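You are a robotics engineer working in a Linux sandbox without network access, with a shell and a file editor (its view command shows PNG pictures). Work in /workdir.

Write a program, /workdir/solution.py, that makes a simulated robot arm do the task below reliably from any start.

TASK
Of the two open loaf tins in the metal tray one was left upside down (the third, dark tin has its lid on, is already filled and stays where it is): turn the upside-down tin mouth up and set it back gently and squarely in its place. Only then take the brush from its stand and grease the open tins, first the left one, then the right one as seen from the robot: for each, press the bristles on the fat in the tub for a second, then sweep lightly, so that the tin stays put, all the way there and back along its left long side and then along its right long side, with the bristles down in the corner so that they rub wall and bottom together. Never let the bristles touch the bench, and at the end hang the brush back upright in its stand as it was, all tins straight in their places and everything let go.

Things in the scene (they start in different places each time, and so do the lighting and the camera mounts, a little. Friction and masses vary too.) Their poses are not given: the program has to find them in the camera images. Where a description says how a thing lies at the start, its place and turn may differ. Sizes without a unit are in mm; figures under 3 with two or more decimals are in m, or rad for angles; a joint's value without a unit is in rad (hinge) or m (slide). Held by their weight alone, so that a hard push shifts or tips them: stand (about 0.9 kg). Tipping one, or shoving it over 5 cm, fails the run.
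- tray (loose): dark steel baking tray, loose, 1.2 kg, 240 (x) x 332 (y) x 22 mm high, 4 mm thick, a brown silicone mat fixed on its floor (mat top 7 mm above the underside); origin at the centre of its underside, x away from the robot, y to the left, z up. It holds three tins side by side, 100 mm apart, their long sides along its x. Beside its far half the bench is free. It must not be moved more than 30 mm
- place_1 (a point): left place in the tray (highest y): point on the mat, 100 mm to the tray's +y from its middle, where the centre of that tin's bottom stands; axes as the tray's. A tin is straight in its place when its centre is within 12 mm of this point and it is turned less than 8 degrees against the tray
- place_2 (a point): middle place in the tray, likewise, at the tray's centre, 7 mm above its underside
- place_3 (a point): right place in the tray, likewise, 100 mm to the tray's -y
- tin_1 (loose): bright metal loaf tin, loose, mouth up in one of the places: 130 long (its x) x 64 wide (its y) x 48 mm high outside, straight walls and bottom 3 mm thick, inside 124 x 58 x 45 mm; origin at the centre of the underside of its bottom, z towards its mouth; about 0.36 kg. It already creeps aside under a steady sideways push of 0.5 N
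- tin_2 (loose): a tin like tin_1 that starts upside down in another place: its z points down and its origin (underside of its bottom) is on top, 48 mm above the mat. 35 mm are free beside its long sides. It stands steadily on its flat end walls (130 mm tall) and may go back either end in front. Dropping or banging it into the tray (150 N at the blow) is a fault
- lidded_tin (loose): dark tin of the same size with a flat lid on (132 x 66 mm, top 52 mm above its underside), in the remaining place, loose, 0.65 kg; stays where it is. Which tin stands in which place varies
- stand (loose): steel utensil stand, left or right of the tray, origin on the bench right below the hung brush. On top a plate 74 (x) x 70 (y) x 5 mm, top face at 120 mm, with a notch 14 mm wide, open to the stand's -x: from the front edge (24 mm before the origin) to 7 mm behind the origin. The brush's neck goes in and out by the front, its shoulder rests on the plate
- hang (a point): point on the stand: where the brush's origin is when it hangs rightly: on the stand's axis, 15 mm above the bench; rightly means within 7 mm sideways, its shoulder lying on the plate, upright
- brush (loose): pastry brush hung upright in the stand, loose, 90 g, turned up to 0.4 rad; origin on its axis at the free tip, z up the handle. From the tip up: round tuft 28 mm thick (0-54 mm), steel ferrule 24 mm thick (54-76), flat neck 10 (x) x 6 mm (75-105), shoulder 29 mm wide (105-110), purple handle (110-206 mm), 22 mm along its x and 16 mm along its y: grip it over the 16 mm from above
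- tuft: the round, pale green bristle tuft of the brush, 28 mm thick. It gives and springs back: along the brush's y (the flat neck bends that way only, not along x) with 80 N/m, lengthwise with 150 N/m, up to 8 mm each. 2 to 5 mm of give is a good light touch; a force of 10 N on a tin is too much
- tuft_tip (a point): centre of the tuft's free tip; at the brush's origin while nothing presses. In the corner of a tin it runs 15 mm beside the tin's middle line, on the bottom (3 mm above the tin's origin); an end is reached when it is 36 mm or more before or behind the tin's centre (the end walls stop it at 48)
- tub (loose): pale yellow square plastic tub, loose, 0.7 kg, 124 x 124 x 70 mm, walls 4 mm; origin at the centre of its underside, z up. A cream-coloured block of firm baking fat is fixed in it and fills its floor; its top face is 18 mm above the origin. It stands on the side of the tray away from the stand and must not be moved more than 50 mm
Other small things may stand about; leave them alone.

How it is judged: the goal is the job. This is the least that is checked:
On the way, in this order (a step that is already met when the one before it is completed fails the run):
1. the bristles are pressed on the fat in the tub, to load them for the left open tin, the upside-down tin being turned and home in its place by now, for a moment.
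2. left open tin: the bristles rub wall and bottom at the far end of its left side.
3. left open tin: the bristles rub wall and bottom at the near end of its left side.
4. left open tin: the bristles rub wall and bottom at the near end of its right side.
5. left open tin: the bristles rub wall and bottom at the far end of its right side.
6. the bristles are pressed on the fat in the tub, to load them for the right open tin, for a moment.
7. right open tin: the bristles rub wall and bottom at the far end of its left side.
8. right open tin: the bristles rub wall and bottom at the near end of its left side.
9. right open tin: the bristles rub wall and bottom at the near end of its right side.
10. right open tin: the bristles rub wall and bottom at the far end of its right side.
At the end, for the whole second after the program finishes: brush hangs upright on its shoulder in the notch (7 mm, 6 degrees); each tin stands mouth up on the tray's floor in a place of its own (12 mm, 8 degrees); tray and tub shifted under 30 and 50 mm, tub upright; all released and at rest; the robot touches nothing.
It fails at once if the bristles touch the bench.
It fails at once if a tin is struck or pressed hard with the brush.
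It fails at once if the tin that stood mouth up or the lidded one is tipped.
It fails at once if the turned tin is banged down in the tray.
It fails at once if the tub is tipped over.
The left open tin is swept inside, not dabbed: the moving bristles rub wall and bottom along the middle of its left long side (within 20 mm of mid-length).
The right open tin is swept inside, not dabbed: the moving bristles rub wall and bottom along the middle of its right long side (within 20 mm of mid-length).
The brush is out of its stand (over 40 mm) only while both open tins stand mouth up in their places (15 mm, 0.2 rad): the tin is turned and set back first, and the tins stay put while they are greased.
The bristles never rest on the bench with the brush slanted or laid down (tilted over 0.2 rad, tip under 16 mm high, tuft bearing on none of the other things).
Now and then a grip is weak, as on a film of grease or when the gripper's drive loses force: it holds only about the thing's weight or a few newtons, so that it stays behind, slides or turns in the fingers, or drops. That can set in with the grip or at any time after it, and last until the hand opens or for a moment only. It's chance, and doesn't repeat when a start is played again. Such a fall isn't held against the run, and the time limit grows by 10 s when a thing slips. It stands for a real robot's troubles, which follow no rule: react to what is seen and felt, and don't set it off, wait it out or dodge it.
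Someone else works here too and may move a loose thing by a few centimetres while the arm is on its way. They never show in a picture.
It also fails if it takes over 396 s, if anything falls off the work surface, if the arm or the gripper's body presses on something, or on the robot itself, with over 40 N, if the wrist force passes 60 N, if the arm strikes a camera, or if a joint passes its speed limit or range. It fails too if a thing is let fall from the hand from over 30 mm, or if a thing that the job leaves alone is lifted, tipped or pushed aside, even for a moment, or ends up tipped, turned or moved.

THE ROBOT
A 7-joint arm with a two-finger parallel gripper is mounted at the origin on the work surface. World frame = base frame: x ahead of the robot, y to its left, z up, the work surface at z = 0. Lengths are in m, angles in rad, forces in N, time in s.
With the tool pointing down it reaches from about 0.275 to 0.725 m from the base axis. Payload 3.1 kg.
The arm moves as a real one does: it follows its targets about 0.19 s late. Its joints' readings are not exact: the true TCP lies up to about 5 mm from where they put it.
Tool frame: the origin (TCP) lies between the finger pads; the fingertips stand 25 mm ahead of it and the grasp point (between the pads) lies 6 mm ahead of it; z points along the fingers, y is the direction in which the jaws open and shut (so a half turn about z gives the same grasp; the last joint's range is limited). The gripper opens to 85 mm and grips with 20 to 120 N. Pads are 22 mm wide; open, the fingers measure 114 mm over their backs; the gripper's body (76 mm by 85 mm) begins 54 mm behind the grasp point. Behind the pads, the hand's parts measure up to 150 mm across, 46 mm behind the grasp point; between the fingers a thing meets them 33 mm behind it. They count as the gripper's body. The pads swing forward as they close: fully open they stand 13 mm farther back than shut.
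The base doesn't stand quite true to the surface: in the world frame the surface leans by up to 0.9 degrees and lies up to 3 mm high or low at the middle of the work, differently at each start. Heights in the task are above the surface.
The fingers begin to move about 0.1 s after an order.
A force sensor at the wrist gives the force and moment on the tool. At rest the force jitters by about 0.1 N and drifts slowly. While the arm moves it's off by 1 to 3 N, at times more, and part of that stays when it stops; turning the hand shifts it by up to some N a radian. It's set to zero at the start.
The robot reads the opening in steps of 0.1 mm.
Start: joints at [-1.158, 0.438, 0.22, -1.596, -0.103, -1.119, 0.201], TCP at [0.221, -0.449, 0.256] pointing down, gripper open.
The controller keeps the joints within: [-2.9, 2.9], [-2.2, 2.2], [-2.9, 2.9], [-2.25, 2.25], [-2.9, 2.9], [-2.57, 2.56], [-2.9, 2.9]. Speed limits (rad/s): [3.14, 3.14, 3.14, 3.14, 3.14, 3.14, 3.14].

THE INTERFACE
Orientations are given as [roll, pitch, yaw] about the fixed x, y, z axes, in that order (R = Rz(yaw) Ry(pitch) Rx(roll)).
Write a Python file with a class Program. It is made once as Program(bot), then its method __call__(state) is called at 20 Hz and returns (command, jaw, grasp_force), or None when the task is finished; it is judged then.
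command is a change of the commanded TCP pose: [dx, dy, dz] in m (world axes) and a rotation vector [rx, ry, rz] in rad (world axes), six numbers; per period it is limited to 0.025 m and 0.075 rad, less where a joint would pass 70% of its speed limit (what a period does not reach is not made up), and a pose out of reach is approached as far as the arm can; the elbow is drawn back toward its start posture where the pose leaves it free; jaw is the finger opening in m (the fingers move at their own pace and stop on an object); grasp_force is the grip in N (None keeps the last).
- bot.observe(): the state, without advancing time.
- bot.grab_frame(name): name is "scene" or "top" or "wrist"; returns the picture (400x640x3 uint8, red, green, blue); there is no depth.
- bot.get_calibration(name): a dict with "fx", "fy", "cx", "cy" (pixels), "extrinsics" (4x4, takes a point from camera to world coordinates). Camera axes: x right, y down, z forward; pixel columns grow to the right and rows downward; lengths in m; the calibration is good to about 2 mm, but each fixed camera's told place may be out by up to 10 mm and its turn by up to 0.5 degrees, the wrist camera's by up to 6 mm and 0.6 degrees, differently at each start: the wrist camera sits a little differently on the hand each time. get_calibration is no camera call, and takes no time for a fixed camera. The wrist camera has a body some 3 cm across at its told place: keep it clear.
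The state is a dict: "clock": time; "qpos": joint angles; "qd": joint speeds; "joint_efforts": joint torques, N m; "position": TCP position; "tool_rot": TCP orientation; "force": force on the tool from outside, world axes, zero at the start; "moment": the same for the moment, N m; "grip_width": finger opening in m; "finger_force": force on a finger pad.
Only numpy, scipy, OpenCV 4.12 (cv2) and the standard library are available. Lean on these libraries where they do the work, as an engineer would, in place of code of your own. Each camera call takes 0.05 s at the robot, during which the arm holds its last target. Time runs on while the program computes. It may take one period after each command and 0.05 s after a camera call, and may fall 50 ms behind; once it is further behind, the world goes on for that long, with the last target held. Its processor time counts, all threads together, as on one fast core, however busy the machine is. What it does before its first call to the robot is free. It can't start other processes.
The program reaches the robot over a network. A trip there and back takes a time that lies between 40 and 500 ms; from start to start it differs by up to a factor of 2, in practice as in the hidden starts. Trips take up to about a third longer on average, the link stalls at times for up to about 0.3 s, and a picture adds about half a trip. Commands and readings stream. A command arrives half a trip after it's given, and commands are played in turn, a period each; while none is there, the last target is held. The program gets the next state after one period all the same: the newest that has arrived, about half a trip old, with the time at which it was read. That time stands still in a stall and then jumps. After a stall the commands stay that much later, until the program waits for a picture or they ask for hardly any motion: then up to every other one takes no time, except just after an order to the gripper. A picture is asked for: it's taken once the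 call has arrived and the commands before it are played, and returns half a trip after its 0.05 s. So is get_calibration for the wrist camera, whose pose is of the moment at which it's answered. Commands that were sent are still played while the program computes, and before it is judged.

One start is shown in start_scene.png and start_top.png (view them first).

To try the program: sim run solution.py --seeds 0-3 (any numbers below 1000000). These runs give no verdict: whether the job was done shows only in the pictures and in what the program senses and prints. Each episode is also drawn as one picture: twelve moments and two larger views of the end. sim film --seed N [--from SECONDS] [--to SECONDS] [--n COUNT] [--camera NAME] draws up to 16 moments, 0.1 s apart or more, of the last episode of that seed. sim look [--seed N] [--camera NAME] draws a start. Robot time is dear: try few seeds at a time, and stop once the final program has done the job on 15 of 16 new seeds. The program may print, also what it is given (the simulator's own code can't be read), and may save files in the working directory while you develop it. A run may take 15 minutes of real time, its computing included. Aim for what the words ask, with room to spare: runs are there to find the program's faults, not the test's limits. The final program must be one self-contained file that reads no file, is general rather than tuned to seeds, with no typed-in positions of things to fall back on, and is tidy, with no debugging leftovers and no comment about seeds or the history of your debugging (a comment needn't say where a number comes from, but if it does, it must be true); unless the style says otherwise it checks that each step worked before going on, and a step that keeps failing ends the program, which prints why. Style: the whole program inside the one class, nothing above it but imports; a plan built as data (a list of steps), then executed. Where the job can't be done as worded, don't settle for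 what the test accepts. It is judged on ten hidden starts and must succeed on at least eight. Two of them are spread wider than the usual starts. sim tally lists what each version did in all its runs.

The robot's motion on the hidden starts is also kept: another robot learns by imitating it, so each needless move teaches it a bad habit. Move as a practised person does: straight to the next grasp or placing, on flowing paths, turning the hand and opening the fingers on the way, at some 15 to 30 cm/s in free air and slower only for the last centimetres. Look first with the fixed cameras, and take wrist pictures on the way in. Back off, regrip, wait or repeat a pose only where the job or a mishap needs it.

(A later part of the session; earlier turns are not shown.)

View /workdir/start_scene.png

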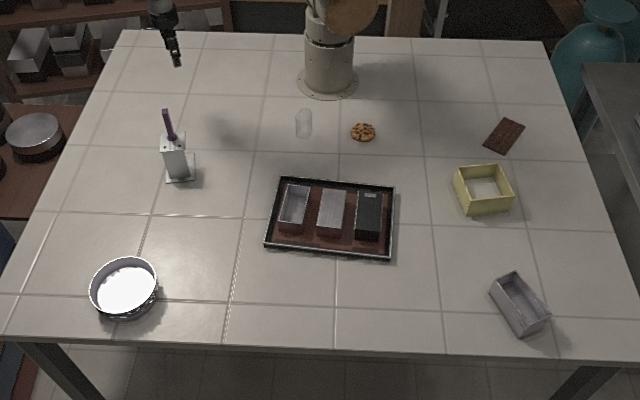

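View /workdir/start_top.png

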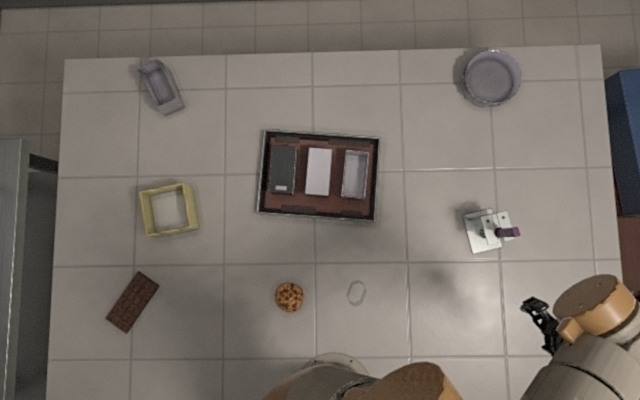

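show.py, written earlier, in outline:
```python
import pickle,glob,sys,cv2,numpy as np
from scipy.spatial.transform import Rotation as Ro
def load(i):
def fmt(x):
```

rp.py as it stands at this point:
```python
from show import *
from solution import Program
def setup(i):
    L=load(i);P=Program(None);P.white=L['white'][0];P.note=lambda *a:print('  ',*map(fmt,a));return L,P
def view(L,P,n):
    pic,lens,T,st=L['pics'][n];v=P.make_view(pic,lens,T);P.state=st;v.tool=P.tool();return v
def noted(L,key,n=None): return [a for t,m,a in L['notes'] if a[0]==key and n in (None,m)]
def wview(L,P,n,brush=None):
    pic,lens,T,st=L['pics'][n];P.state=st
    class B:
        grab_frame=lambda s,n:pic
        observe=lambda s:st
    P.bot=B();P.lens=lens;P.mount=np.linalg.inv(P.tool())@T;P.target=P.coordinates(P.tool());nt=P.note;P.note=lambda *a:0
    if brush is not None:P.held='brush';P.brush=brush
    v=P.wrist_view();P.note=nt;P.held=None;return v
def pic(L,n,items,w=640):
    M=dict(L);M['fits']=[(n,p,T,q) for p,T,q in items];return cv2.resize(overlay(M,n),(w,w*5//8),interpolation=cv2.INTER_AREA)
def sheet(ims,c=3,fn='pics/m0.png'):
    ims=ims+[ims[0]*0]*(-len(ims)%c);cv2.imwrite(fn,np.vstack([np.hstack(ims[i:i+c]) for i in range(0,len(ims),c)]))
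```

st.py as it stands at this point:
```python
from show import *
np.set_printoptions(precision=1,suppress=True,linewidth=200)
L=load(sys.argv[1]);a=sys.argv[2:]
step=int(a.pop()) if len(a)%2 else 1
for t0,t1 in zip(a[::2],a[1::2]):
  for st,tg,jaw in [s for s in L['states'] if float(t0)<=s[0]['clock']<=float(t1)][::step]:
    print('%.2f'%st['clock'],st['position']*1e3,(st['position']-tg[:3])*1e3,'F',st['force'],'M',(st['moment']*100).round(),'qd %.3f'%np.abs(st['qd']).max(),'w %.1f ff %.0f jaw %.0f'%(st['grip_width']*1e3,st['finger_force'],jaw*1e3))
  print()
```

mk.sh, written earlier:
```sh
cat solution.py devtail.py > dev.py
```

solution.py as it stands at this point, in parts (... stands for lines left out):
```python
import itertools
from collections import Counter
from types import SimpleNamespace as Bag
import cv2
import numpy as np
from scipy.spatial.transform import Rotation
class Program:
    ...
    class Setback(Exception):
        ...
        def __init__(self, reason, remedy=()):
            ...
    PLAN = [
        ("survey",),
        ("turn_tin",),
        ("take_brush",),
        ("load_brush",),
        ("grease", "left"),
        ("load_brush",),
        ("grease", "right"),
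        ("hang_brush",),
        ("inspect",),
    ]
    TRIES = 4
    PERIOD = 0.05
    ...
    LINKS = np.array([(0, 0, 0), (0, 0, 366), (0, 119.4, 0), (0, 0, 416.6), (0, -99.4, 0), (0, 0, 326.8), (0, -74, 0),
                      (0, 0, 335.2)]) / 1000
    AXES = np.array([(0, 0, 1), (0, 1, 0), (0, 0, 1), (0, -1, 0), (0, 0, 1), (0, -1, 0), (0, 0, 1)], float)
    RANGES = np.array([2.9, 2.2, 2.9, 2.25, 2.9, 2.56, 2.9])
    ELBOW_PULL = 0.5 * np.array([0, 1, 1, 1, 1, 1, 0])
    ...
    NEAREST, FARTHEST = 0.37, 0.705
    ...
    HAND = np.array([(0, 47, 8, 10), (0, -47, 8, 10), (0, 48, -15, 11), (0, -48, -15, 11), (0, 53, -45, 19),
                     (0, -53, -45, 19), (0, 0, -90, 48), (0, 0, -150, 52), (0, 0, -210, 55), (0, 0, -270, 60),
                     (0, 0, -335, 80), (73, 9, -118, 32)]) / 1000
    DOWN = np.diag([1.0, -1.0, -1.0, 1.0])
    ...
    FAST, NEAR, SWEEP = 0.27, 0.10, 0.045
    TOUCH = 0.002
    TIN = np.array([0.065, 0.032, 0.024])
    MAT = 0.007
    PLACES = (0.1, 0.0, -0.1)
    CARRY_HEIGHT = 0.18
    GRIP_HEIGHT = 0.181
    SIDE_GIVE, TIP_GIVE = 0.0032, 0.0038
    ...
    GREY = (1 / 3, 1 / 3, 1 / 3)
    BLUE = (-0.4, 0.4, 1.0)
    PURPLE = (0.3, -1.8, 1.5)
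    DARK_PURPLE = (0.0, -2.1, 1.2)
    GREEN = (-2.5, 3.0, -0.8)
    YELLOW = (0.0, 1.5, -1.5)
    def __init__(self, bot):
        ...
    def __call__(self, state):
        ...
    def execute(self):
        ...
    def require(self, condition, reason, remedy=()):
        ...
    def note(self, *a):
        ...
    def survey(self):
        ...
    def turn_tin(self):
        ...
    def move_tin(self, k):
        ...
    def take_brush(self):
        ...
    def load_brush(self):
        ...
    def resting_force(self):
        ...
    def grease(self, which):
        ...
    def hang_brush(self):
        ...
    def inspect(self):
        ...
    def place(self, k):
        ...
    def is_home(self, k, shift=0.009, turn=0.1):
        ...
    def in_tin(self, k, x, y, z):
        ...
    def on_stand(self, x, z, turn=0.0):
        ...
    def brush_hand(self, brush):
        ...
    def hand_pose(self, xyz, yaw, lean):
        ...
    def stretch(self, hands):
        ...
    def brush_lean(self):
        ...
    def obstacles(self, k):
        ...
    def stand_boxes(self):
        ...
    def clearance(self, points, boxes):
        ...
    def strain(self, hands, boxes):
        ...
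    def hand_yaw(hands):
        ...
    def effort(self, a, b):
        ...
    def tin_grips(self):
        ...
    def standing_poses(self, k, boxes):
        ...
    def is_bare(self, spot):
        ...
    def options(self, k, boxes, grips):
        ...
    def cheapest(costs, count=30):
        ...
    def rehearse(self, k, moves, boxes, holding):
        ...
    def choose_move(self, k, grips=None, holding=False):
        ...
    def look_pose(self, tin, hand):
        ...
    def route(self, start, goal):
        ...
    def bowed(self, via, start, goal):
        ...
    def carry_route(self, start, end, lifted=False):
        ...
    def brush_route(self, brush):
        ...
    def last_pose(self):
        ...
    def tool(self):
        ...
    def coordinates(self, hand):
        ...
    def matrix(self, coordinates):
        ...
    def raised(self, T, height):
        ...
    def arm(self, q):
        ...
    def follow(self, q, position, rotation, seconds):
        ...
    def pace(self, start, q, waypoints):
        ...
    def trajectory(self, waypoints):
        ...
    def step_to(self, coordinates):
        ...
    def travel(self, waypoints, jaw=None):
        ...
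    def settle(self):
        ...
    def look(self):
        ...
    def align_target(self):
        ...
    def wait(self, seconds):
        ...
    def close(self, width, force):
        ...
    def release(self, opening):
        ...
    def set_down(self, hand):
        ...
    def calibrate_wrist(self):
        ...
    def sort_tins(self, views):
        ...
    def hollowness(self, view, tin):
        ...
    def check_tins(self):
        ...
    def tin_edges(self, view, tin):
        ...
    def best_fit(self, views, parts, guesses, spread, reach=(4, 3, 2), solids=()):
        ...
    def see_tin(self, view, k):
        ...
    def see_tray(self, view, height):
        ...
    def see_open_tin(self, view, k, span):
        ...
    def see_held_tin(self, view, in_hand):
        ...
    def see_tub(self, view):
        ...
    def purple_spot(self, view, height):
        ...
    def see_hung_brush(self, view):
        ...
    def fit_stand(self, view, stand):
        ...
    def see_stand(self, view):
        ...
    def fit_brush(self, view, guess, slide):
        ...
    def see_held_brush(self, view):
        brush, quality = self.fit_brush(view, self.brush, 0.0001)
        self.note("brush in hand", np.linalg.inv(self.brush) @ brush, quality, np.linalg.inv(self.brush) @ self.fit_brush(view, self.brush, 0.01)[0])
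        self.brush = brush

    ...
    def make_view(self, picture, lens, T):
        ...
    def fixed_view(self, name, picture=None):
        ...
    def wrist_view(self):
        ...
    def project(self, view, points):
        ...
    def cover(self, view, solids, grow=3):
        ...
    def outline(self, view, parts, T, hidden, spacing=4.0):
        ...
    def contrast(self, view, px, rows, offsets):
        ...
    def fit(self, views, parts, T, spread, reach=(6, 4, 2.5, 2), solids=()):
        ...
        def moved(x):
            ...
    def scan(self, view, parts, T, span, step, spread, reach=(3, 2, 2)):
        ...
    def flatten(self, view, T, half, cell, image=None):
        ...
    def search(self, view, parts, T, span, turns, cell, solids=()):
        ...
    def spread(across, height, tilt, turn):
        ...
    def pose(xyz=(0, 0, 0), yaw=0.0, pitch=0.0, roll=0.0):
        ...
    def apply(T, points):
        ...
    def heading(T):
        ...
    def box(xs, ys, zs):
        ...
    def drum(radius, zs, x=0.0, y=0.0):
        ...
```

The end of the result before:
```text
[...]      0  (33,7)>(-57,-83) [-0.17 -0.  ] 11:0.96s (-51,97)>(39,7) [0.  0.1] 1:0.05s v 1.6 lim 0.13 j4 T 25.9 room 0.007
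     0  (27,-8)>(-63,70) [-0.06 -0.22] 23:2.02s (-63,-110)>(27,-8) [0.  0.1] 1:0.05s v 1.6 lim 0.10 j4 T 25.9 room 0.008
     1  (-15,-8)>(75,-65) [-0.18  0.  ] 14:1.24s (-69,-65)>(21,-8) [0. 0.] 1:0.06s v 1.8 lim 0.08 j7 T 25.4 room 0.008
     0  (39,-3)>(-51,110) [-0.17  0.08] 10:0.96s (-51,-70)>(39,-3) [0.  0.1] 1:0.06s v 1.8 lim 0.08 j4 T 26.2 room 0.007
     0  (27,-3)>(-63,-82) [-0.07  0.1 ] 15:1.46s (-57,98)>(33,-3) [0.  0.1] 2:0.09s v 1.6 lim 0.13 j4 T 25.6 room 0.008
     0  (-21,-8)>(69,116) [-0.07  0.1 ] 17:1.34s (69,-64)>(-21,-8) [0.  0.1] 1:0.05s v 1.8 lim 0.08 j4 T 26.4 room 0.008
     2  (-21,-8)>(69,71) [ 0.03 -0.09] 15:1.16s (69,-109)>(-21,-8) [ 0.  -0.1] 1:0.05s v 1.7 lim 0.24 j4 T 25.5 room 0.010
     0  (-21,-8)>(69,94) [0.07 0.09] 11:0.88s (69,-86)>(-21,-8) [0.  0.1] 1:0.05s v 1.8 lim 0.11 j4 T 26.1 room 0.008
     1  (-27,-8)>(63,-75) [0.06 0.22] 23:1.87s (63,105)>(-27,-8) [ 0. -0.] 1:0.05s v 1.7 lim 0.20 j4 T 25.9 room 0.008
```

```bash
cd /workdir; cat > sm.py <<'E'
from show import *
import re
for id in sys.argv[1:]:
    L=load(id);N=L['notes'];g=lambda k:[a for t,n,a in N if a[0]==k];mm=lambda T:'(%.1f %.1f %.1f)'%tuple(T[:3,3]*1e3)
    S=[s[0] for s in L['states']];ff=np.array([s['finger_force'] for s in S]);w=np.array([s['grip_width'] for s in S]);jaw=np.array([s[2] for s in L['states']]);t=np.array([s['clock'] for s in S])
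    odd=[round(t[i],1) for i in range(30,len(S)) if not jaw[i-30:i+1].any() and (ff[i]<45 or w[i]<.012)]
    print('==',id,'delay',[round(a[1],2) for a in g('delay')],'opts',len(g('option')),'odd grip',odd[:3],odd[-1:])
    print(' stand',[mm(a[1])+'%.2f'%a[2] for a in g('standing')],'held',[mm(a[1])+'%.2f'%a[2] for a in g('held')],'touch',['%.1f'%a[1] for a in g('touch')])
    print(' check',[mm(a[2])[:-5]+' %.1f h%.3f'%(np.degrees(np.arctan2(a[2][1,0],a[2][0,0])),a[5]) for a in g('check')])
    print(' collar',[mm(a[1])+' %.0f %.2f %.2f'%(np.degrees(np.arctan2(a[1][1,0],a[1][0,0])),a[3],a[4]) for a in g('collar')],'lift',[mm(np.linalg.inv(b[1])@a[1])+'%.2f dz %.1f'%(a[2],b[2]*1e3) for a,b in zip(g('lifted'),g('gripped'))])
    print(' inhand',[mm(a[1])+'%.2f z%.1f'%(a[2],a[3][2,3]*1e3) for a in g('brush in hand')])
    print(' fat',['%.1f@%.1f'%(a[1],18-a[2][2,3]*1e3) for a in g('fat')],'corner',['%.1f@%.1f y%.1f x%.1f'%(a[1],-a[2][2,3]*1e3,a[2][1,3]*1e3,a[2][0,3]*1e3) for a in g('corner')],'rest',max(np.abs(a[1][:3]).max() for a in g('rest')[1:]) if len(g('rest'))>1 else 0)
E
cat > go.sh <<'E'
sh mk.sh; sim run dev.py --seeds $1 > out.txt; grep -v -e drawn -e printed out.txt | sed 's/(forces smoothed.*limit)//'; python3 sm.py $(grep ' log ' out.txt | awk '{print $2}')
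E
sh go.sh 6-13
```

```text
seed 6: ran (43.86 s, 1.27 s of it while the program computed)
  peaks : {'wrist_N': 19.21, 'joint_speed': 0.51}
    log 7d74
    24.0 s, turn_tin: the fingers closed on nothing
    30.1 s, turn_tin: the fingers closed on nothing
    36.3 s, turn_tin: the fingers closed on nothing
    42.4 s, turn_tin: the fingers closed on nothing
    Stopped: turn_tin keeps failing.
seed 7: ran (94.71 s, 2.28 s of it while the program computed)
  peaks : {'wrist_N': 38.84, 'joint_speed': 0.54}
    log 9728
    Done.
seed 8: stopped at 26.48 s: the force at the wrist passed 60 N (26.48 s, 0.83 s of it while the program computed)
  peaks : {'wrist_N': 60.62, 'joint_speed': 0.49}
    log 23c4
seed 9: ran (41.43 s, 2.53 s of it while the program computed)
  peaks : {'wrist_N': 23.58, 'joint_speed': 0.49}
    log ddb3
    33.8 s, take_brush: the fingers closed on nothing
    36.5 s, take_brush: the stand is not to be seen
    38.1 s, take_brush: the stand is not to be seen
    39.8 s, take_brush: the stand is not to be seen
    Stopped: take_brush keeps failing.
seed 10: ran (41.83 s, 2.32 s of it while the program computed)
  peaks : {'wrist_N': 17.01, 'joint_speed': 0.51}
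    log 6a91
    34.5 s, take_brush: the stand is not to be seen
    36.8 s, take_brush: the stand is not to be seen
    38.5 s, take_brush: the stand is not to be seen
    40.2 s, take_brush: the stand is not to be seen
    Stopped: take_brush keeps failing.
seed 11: ran (92.42 s, 2.41 s of it while the program computed)
  peaks : {'wrist_N': 15.49, 'joint_speed': 0.57}
    log a0c4
    Done.
seed 12: ran (100.67 s, 2.16 s of it while the program computed)
  peaks : {'wrist_N': 17.63, 'joint_speed': 0.5}
    log ebfb
    Done.
seed 13: ran (96.47 s, 2.5 s of it while the program computed)
  peaks : {'wrist_N': 20.23, 'joint_speed': 0.5}
    log e9f0
    Done.
8 run
== 7d74 delay [np.float64(0.37)] opts 11 odd grip [np.float64(22.0), np.float64(22.1), np.float64(22.1)] [np.float64(42.4)]
 stand ['(-7.1 -3.9 6.7)0.38', '(-7.9 -3.6 7.8)0.49', '(-2.7 0.2 3.3)0.52', '(-5.2 -1.3 5.0)0.34'] held ['(3.0 -0.2 8.3)0.29'] touch ['-3.1']
 check []
 collar [] lift []
 inhand []
 fat [] corner [] rest 0.9
== 9728 delay [np.float64(0.43)] opts 2 odd grip [] []
 stand ['(-4.5 -2.4 -1.6)0.83'] held ['(3.0 0.1 -0.3)0.88', '(0.2 -0.4 -1.7)0.85'] touch ['-3.3', '-0.5']
 check ['(-3.0 -0.3 -0.1 h0.049', '(-4.6 -1.2 0.8 h0.050', '(-3.0 -0.2 -0.0 h0.048', '(-4.6 -1.2 0.8 h0.050']
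 collar ['(-0.4 -0.3 14.9) 0 0.91 0.93', '(0.7 -1.1 14.9) -0 0.91 0.86'] lift ['(0.3 0.8 0.0)0.00 dz 1.5']
 inhand ['(0.3 -0.0 0.0)0.41 z-0.2', '(0.1 -0.0 0.0)0.31 z-2.2', '(-0.1 -0.0 0.0)0.41 z0.4', '(0.1 -0.0 -0.0)0.35 z-2.6', '(-0.2 0.2 0.0)0.37 z0.1']
 fat ['4.7@5.0', '9.3@5.3'] corner ['4.9@3.1 y16.4 x-41.3', '3.4@2.2 y-18.0 x-39.2', '2.5@2.9 y15.9 x-41.6', '3.6@4.0 y-17.3 x-42.1'] rest 1.5
== 23c4 delay [np.float64(0.44)] opts 3 odd grip [np.float64(22.6), np.float64(22.6), np.float64(22.7)] [np.float64(26.4)]
 stand ['(-2.6 -7.1 2.3)0.97'] held ['(1.3 -0.2 -1.4)0.96', '(-0.8 -0.9 2.9)0.37'] touch ['0.0']
 check []
 collar [] lift []
 inhand []
 fat [] corner [] rest 2.5
== ddb3 delay [np.float64(0.38)] opts 4 odd grip [] []
 stand ['(-1.8 -7.1 2.9)0.90'] held ['(3.0 -0.2 3.2)0.93', '(0.1 0.6 -1.8)0.94'] touch ['-1.3', '0.4']
 check ['(2.8 1.7 0.5 h0.039', '(-0.9 0.8 -0.1 h0.040', '(2.8 1.7 0.5 h0.039', '(-1.0 0.8 -0.2 h0.039', '(2.7 1.7 0.5 h0.039', '(-1.0 0.8 -0.2 h0.040', '(2.8 1.7 0.4 h0.034', '(-0.8 0.7 -0.2 h0.033']
 collar ['(-0.1 -0.6 15.0) 78 1.00 0.88'] lift []
 inhand []
 fat [] corner [] rest 4.0
== 6a91 delay [np.float64(0.4)] opts 2 odd grip [] []
 stand ['(2.7 -0.7 1.7)0.86'] held ['(1.2 -0.3 -0.4)0.89', '(-3.1 0.0 0.2)0.83'] touch ['1.3', '1.0']
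 check ['(-0.9 0.6 0.5 h0.033', '(-1.0 -0.5 -0.8 h0.031', '(-0.9 0.6 0.7 h0.032', '(-1.0 -0.5 -0.7 h0.031', '(-0.8 0.4 0.8 h0.033', '(-1.1 -0.6 -0.7 h0.031', '(-0.8 0.6 0.7 h0.033', '(-1.0 -0.5 -0.8 h0.031']
 collar ['(-0.5 0.4 15.0) 7 1.00 0.91'] lift []
 inhand []
 fat [] corner [] rest 4.1
== a0c4 delay [np.float64(0.36)] opts 2 odd grip [] []
 stand ['(5.0 2.2 0.7)0.99'] held ['(0.3 -0.3 -0.6)0.97', '(-7.8 -2.2 3.6)0.76'] touch ['0.4', '4.8']
 check ['(-8.7 1.0 0.0 h0.043', '(1.7 -1.0 -1.1 h0.056', '(-8.6 1.0 0.1 h0.040', '(1.8 -0.9 -1.8 h0.050']
 collar ['(-0.5 0.2 15.0) -17 1.00 0.96', '(1.3 -2.5 15.0) -17 0.83 0.97'] lift ['(-0.1 0.1 -0.7)0.36 dz 1.5']
 inhand ['(-0.3 -1.2 0.0)0.48 z-1.8', '(0.2 -0.1 -0.0)0.90 z0.1', '(0.3 0.0 -0.0)0.66 z-1.5', '(-0.4 -0.1 0.0)0.81 z0.6', '(0.3 0.2 0.0)0.90 z0.0']
 fat ['4.5@4.8', '7.0@5.0'] corner ['0.2@3.5 y15.8 x-39.6', '2.3@2.5 y-17.7 x-41.9', '5.9@5.6 y17.4 x-43.9', '6.4@2.8 y-17.2 x-42.4'] rest 1.8
== ebfb delay [np.float64(0.49)] opts 2 odd grip [] []
 stand ['(-1.4 -2.0 2.5)0.94'] held ['(1.2 0.2 2.4)0.97', '(-5.0 -0.3 -0.9)0.89'] touch ['-5.3', '-3.2']
 check ['(-2.9 1.0 -1.3 h0.041', '(0.5 2.3 -1.4 h0.047', '(-3.1 0.7 -2.3 h0.042', '(0.5 2.3 -1.5 h0.046']
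 collar ['(-0.2 0.2 15.0) -13 1.00 1.00', '(-0.4 -1.7 15.0) -15 1.00 1.00'] lift ['(0.1 -0.0 -0.1)0.00 dz 2.5']
 inhand ['(-0.3 3.1 0.0)0.28 z3.8', '(0.1 -0.1 -0.0)0.20 z7.3', '(0.0 -1.9 0.0)0.24 z2.5', '(0.2 1.4 0.0)0.17 z2.1', '(-0.1 1.0 0.0)0.29 z3.6']
 fat ['6.4@4.9', '6.6@4.9'] corner ['4.3@2.3 y17.0 x-40.3', '0.8@4.2 y-16.3 x-41.3', '6.3@3.3 y17.6 x-43.5', '7.1@4.9 y-16.5 x-41.2'] rest 1.9
== e9f0 delay [np.float64(0.46)] opts 4 odd grip [] []
 stand ['(-2.8 -4.9 2.4)0.83'] held ['(0.7 -0.1 1.4)0.89', '(-3.8 0.1 -1.7)0.97'] touch ['-2.8', '-0.8']
 check ['(-5.5 1.9 -2.8 h0.039', '(3.2 -1.2 -0.1 h0.029', '(-5.6 1.9 -2.7 h0.040', '(3.1 -1.2 -0.1 h0.028']
 collar ['(-0.2 -0.1 15.0) -12 1.00 0.85', '(1.4 -1.2 15.0) -12 0.92 1.00'] lift ['(0.4 2.4 -0.6)0.10 dz 2.9']
 inhand ['(-1.9 -0.7 0.0)0.35 z-1.8', '(-0.5 -0.4 0.0)0.41 z-2.2', '(0.4 0.4 -0.0)0.68 z-2.4', '(0.1 -0.1 0.0)0.42 z-2.7', '(0.1 -0.2 0.0)0.48 z-1.8']
 fat ['5.6@5.1', '7.2@6.0'] corner ['2.9@2.6 y17.7 x-40.3', '4.7@4.0 y-17.6 x-40.9', '2.4@2.7 y16.7 x-40.3', '0.6@4.1 y-16.9 x-42.0'] rest 2.1
```

```bash
cd /workdir; cat > mos.py <<'E'
from rp import *
ims=[]
for a in sys.argv[1:]:
    id,ns=a.split(':');L=load(id)
    for n in map(int,ns.split(',')):
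        best={}
        for f in L['fits']:
            if f[0]==n: best[sum(len(p[0]) for p in f[1])*1000+int(np.abs(f[1][0][0]).max()*1e3)]=max(best.get(sum(len(p[0]) for p in f[1])*1000+int(np.abs(f[1][0][0]).max()*1e3),f),f,key=lambda f:f[3])
        ims.append(pic(L,n,[f[1:] for f in best.values()]))
sheet(ims)
E
python3 mos.py 7d74:2,3,4 23c4:4,5 ddb3:7 6a91:7,8 a0c4:5 ebfb:8,9,10; python3 st.py 7d74 6.3 15.5 6;python3 st.py 23c4 20 26.5 4; python3 st.py 6a91 32 35 4
```

View /workdir/pics/m0.png

```text
6.33 [477.4 -11.2  73.1] [ 1.1  0.6 25.1] F [-1.4  0.2 -0.3] M [ 2. 27. -3.] qd 0.348 w 84.0 ff 0 jaw 84
6.63 [475.5 -11.6  50.3] [-0.8  0.2  2.5] F [-1.3 -0.6 -0.5] M [-1. 29. -3.] qd 0.145 w 84.0 ff 0 jaw 84
6.93 [476.8 -11.8  48.4] [ 0.5 -0.   0.6] F [-1.  -0.1  0.5] M [ 2. 28. -1.] qd 0.124 w 84.0 ff 0 jaw 0
7.23 [477.9 -11.9  48.8] [ 1.6 -0.1  0.8] F [-6.3  0.9 17.2] M [39. 42.  7.] qd 0.111 w 62.8 ff 91 jaw 0
7.53 [477.9 -11.9  48.9] [  1.6  -0.1 -12.3] F [-2.3 -0.4  7.7] M [ 8. 18. -0.] qd 0.095 w 62.8 ff 90 jaw 0
7.83 [472.8 -12.3  51.6] [ -3.5  -0.5 -51.9] F [-1.6 -0.  -4.5] M [ 3. 70. -3.] qd 0.241 w 62.8 ff 88 jaw 0
8.13 [472.2 -10.8  87.2] [ -4.1   1.1 -65.2] F [-1.9 -0.3 -3.4] M [ 1. 56. -3.] qd 1.062 w 62.8 ff 88 jaw 0
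8.43 [473.3  -9.2 133.9] [ -1.9  13.5 -47.4] F [-0.8  0.5 -3.2] M [-2. 25. -3.] qd 1.539 w 62.6 ff 99 jaw 0
8.73 [475.2 -14.6 176.9] [ 2.6 32.3 -5. ] F [-1.3  0.2 -1.5] M [ 2. -9. -3.] qd 1.329 w 62.6 ff 99 jaw 0
9.03 [472.  -36.5 182.5] [ 1.9 34.7  0.6] F [-0.9 -0.5 -2.1] M [ 13. -48.  -3.] qd 1.043 w 62.6 ff 99 jaw 0
9.33 [468.9 -64.8 181.8] [ 1.3 30.8 -0.1] F [-0.2 -0.8 -3.2] M [ 44. -79.  -4.] qd 0.682 w 62.6 ff 99 jaw 0
9.63 [468.2 -86.5 180.1] [ 3.  31.9 -1.8] F [-0.6 -0.1 -3. ] M [ 90. -94.  -6.] qd 0.659 w 62.6 ff 99 jaw 0
9.93 [ 463.9 -110.7  181.9] [-0.6 13.8 -0.1] F [-2.5 -0.8 -1.6] M [115. -76. -11.] qd 0.494 w 62.6 ff 99 jaw 0
10.23 [ 463.9 -122.4  181.9] [-0.7  2.  -0. ] F [-1.5 -1.1 -2.6] M [140. -70.  -8.] qd 0.156 w 62.6 ff 99 jaw 0
10.83 [ 464.3 -124.7  182.1] [-0.4 -0.7  2.6] F [-1.7 -1.1 -2.3] M [139. -68.  -9.] qd 0.019 w 62.6 ff 99 jaw 0
11.13 [ 464.4 -124.7  181.3] [-3.4 -7.  38.1] F [-1.8 -1.4 -1.7] M [136. -66.  -9.] qd 0.058 w 62.6 ff 99 jaw 0
11.43 [ 466.7 -119.7  155.3] [-1.9 -3.7 33.7] F [-1.4 -0.6 -2.2] M [141. -70.  -8.] qd 0.300 w 62.6 ff 99 jaw 0
11.73 [ 468.1 -116.5  126.7] [-0.5 -0.4 11.7] F [-1.2 -0.5 -2.7] M [142. -69.  -9.] qd 0.119 w 62.6 ff 99 jaw 0
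12.03 [ 468.3 -116.2  116.3] [-0.3 -0.2  1.4] F [-1.8 -0.8 -2.5] M [141. -71. -10.] qd 0.055 w 62.6 ff 99 jaw 0
12.33 [ 468.5 -116.1  115.1] [-0.2 -0.1  1.8] F [-1.6 -1.1 -2.3] M [140. -69. -10.] qd 0.054 w 62.6 ff 99 jaw 0
12.63 [ 468.4 -116.2  113.7] [-0.3 -0.1  2.1] F [-1.2 -1.5 -2. ] M [140. -67.  -7.] qd 0.045 w 62.6 ff 99 jaw 0
12.93 [ 468.4 -116.2  112.1] [-0.3 -0.1  2.1] F [-1.4 -0.9 -2.3] M [140. -68.  -8.] qd 0.036 w 62.6 ff 99 jaw 0
13.23 [ 468.4 -116.2  110.5] [-0.3 -0.1  2.1] F [-1.2 -1.  -2.4] M [138. -68.  -7.] qd 0.031 w 62.6 ff 99 jaw 0
13.53 [ 468.4 -116.2  108.8] [-0.3 -0.1  2.1] F [-1.3 -0.9 -2.6] M [140. -68.  -7.] qd 0.027 w 62.6 ff 99 jaw 0
13.83 [ 468.4 -116.3  107.8] [-0.3 -0.3  0. ] F [-1.4 -0.9  0.5] M [ 99. -39. -12.] qd 0.028 w 62.6 ff 99 jaw 0
14.13 [ 468.4 -116.5  107.6] [-0.2 -0.5 -0.1] F [-1.1  0.2  6.6] M [  8.  18. -13.] qd 0.026 w 62.6 ff 99 jaw 84
14.43 [ 468.1 -116.3  107.3] [-0.5 -0.2 -1.2] F [-1.1  0.9  1.3] M [ 84. -46.   7.] qd 0.197 w 84.0 ff 0 jaw 84
14.73 [ 468.5 -116.1  108.2] [  0.    0.2 -31.2] F [-1.2 -0.6  1.4] M [ 80. -41.  -6.] qd 0.019 w 84.0 ff 0 jaw 84
15.03 [ 468.4 -116.2  123.2] [  5.7  12.2 -55.1] F [-1.8 -1.4  1.1] M [ 83. -41.  -7.] qd 0.292 w 84.0 ff 0 jaw 84
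15.33 [ 466.  -121.4  168. ] [  9.   19.2 -18.7] F [-1.9 -1.4  1.1] M [ 73. -38. -10.] qd 0.617 w 84.0 ff 0 jaw 84

20.03 [565.1  53.6 188.8] [-2.4  8.2 11.8] F [ 1.2  2.  -0.7] M [74.  7. -1.] qd 0.004 w 84.0 ff 0 jaw 84
20.23 [565.2  53.5 188.5] [-7.7 23.5 38.2] F [ 1.3  1.8 -0.5] M [75. 10. -2.] qd 0.099 w 84.0 ff 0 jaw 84
20.43 [567.3  49.4 182.4] [-6.4 22.  53.3] F [0.6 3.1 0.4] M [72.  9. -2.] qd 0.208 w 84.0 ff 0 jaw 84
20.63 [570.1  35.2 158.7] [-3.6  7.8 41.8] F [ 2.3  1.5 -0.2] M [75.  8. -1.] qd 0.246 w 84.0 ff 0 jaw 84
20.83 [573.   27.2 136.2] [-0.7 -0.3 20.8] F [ 2.1  1.4 -0.5] M [73.  7.  1.] qd 0.192 w 84.0 ff 0 jaw 84
21.03 [575.1  27.9 122. ] [1.3 0.4 6.6] F [ 1.1  1.9 -1. ] M [78.  6.  1.] qd 0.130 w 84.0 ff 0 jaw 84
21.23 [574.6  27.7 117.4] [0.8 0.3 2. ] F [ 1.6  1.7 -0.5] M [75. 10.  1.] qd 0.125 w 84.0 ff 0 jaw 0
21.43 [574.4  27.6 116.8] [0.7 0.2 1.4] F [ 1.7  1.7 -0.5] M [74.  7. -1.] qd 0.110 w 83.5 ff 0 jaw 0
21.63 [574.   27.4 117. ] [ 0.2 -0.   1.6] F [-1.   2.4  1.5] M [ 40.  37. -42.] qd 0.112 w 62.8 ff 90 jaw 0
21.83 [574.1  27.4 116.7] [ 0.3 -0.1 -0.5] F [-1.   3.8  4.5] M [ 10.  65. -48.] qd 0.090 w 62.8 ff 90 jaw 0
22.03 [574.1  27.6 115.8] [  0.4   0.1 -13.1] F [ 0.6  1.7 -0.6] M [ 79.  32. -18.] qd 0.088 w 63.9 ff 8 jaw 0
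22.23 [574.   27.4 117. ] [  0.2   0.1 -38.8] F [ 0.2  1.7 -1.2] M [ 83.  30. -14.] qd 0.084 w 63.9 ff 7 jaw 0
22.43 [572.8  26.9 121.2] [ -1.9   0.6 -54. ] F [ 2.7  2.  -2.7] M [ 93. -10.  18.] qd 0.119 w 63.9 ff 7 jaw 0
22.63 [573.9  27.9 145.3] [ -2.5   3.8 -31.9] F [ 1.1  2.4 -2. ] M [ 84.  18. -14.] qd 0.254 w 63.7 ff 8 jaw 0
22.83 [574.9  30.5 171.3] [-3.2  8.7 -5.8] F [ 0.7  1.8 -0.9] M [71.  5. -3.] qd 0.446 w 39.8 ff 0 jaw 0
23.03 [576.2  27.5 178.2] [-3.7  8.   1.1] F [ 1.9  1.8 -1.4] M [66. -3. -0.] qd 0.627 w 7.9 ff 0 jaw 0
23.23 [577.4  23.7 178.8] [-4.3  6.5  1.6] F [ 1.9  1.6 -0.1] M [ 54. -16.   0.] qd 0.662 w 0.0 ff 0 jaw 0
23.43 [578.2  20.4 179.4] [-5.3  5.5  2.2] F [ 0.5  1.3 -0.6] M [ 37. -11.  -3.] qd 0.683 w 0.0 ff 0 jaw 0
23.63 [582.5  20.7 180.2] [-2.7  8.1  3. ] F [ 1.4  1.1 -0.8] M [ 24. -14.  -1.] qd 0.696 w 0.0 ff 0 jaw 0
23.83 [584.8  18.4 180.7] [-2.3  8.1  3.5] F [ 2.5 -0.4 -1.2] M [ 8. -7. -0.] qd 0.968 w 0.0 ff 0 jaw 0
24.03 [587.1  16.7 181.3] [-1.7  8.6  4.1] F [1.3 0.2 0.3] M [-2.  4. -0.] qd 1.186 w 0.0 ff 0 jaw 0
24.23 [589.7  15.  181.7] [-0.4  8.5  4.6] F [ 1.6  1.5 -0.2] M [-4. 19. -1.] qd 1.363 w 0.0 ff 0 jaw 0
24.43 [592.2   8.9 182.1] [1.9 2.7 4.9] F [1.3 0.4 0. ] M [-10.  34.  -1.] qd 1.458 w 0.0 ff 0 jaw 0
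24.63 [592.2   7.8 181.5] [1.9 1.5 4.4] F [ 0.6  0.6 -0.3] M [-6. 49. -1.] qd 0.894 w 0.0 ff 0 jaw 0
24.83 [593.2   7.2 184.2] [2.9 1.  7. ] F [0.4 0.2 0.6] M [-4. 52. -0.] qd 0.221 w 0.0 ff 0 jaw 0
25.03 [592.8   6.3 182.8] [2.5 0.  5.6] F [1.5 0.7 0.2] M [-4. 53. -0.] qd 0.047 w 0.0 ff 0 jaw 0
25.23 [591.    5.7 179.3] [ 0.7 -0.1  1.9] F [0.9 0.2 0.4] M [-3. 53.  0.] qd 0.043 w 0.0 ff 0 jaw 0
25.86 [590.6   6.  178.2] [ 0.4  0.  11.4] F [ 0.8 -0.   0.3] M [-4. 51. -1.] qd 0.003 w 0.0 ff 0 jaw 0
26.06 [590.7   6.3 178.2] [ 0.8 -0.  45.6] F [ 0.7 -0.   0.6] M [-3. 51.  0.] qd 0.017 w 0.0 ff 0 jaw 0
26.26 [591.4   9.4 172.3] [ 1.8  2.7 79.3] F [0.3 0.1 0.5] M [ 1. 48.  1.] qd 0.225 w 0.0 ff 0 jaw 0

32.00 [390.2 302.1 209.7] [-0.4 -0.1  4.3] F [ 0.6 -0.6 -0.4] M [-2. 16.  3.] qd 0.116 w 60.0 ff 0 jaw 60
32.20 [390.5 302.2 205.7] [-0.1 -0.   0.3] F [ 0.  -1.  -0.2] M [-3. 13.  3.] qd 0.065 w 60.0 ff 0 jaw 0
32.40 [390.  301.6 203.1] [-0.6 -0.6 -2.3] F [ 0.1 -0.7 -0.3] M [-4. 13.  2.] qd 0.063 w 54.2 ff 0 jaw 0
32.60 [390.3 301.9 204.3] [-0.3 -0.3 -1.1] F [-0.2 -1.   0.1] M [-4. 14.  0.] qd 0.056 w 24.3 ff 0 jaw 0
32.68 [390.4 302.  204.7] [-0.2 -0.2 -0.8] F [ 0.  -0.7 -0.7] M [-5. 15.  2.] qd 0.056 w 15.3 ff 63 jaw 0
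33.00 [390.4 302.1 205.2] [-0.4 -0.  -3.7] F [-0.4 -0.8 -0.6] M [-6. 17.  0.] qd 0.021 w 15.3 ff 63 jaw 0
33.20 [390.4 302.2 205.2] [-0.6  0.2 -9.5] F [-0.3 -0.6 -0.9] M [-6. 18.  1.] qd 0.046 w 15.3 ff 63 jaw 0
33.40 [391.  302.7 206.2] [ -0.2   0.7 -10.2] F [-0.4 -0.5 -1.2] M [-5. 18.  1.] qd 0.108 w 15.3 ff 63 jaw 0
33.60 [389.6 300.  209.2] [-1.5 -2.  -7.2] F [-0.2 -1.3 -1.1] M [-10.  21.   2.] qd 0.181 w 15.3 ff 63 jaw 0
33.80 [391.2 301.3 214.8] [ 0.  -0.7 -1.6] F [ 0.1 -0.9 -0.6] M [-3. 14.  3.] qd 0.100 w 15.3 ff 63 jaw 0
34.00 [390.7 303.  216.2] [-0.5  0.9 -0.4] F [ 0.  -0.8 -0.7] M [-3. 17.  2.] qd 0.041 w 15.3 ff 63 jaw 0
34.67 [391.1 302.  216.4] [ -0.   -0.1 -14.6] F [-0.  -0.9 -1.1] M [-4. 17.  2.] qd 0.004 w 15.3 ff 63 jaw 0
34.87 [391.  302.1 216.7] [  0.3   0.2 -60.5] F [ 0.3 -1.  -1.3] M [-3. 16.  3.] qd 0.041 w 15.3 ff 63 jaw 0
```

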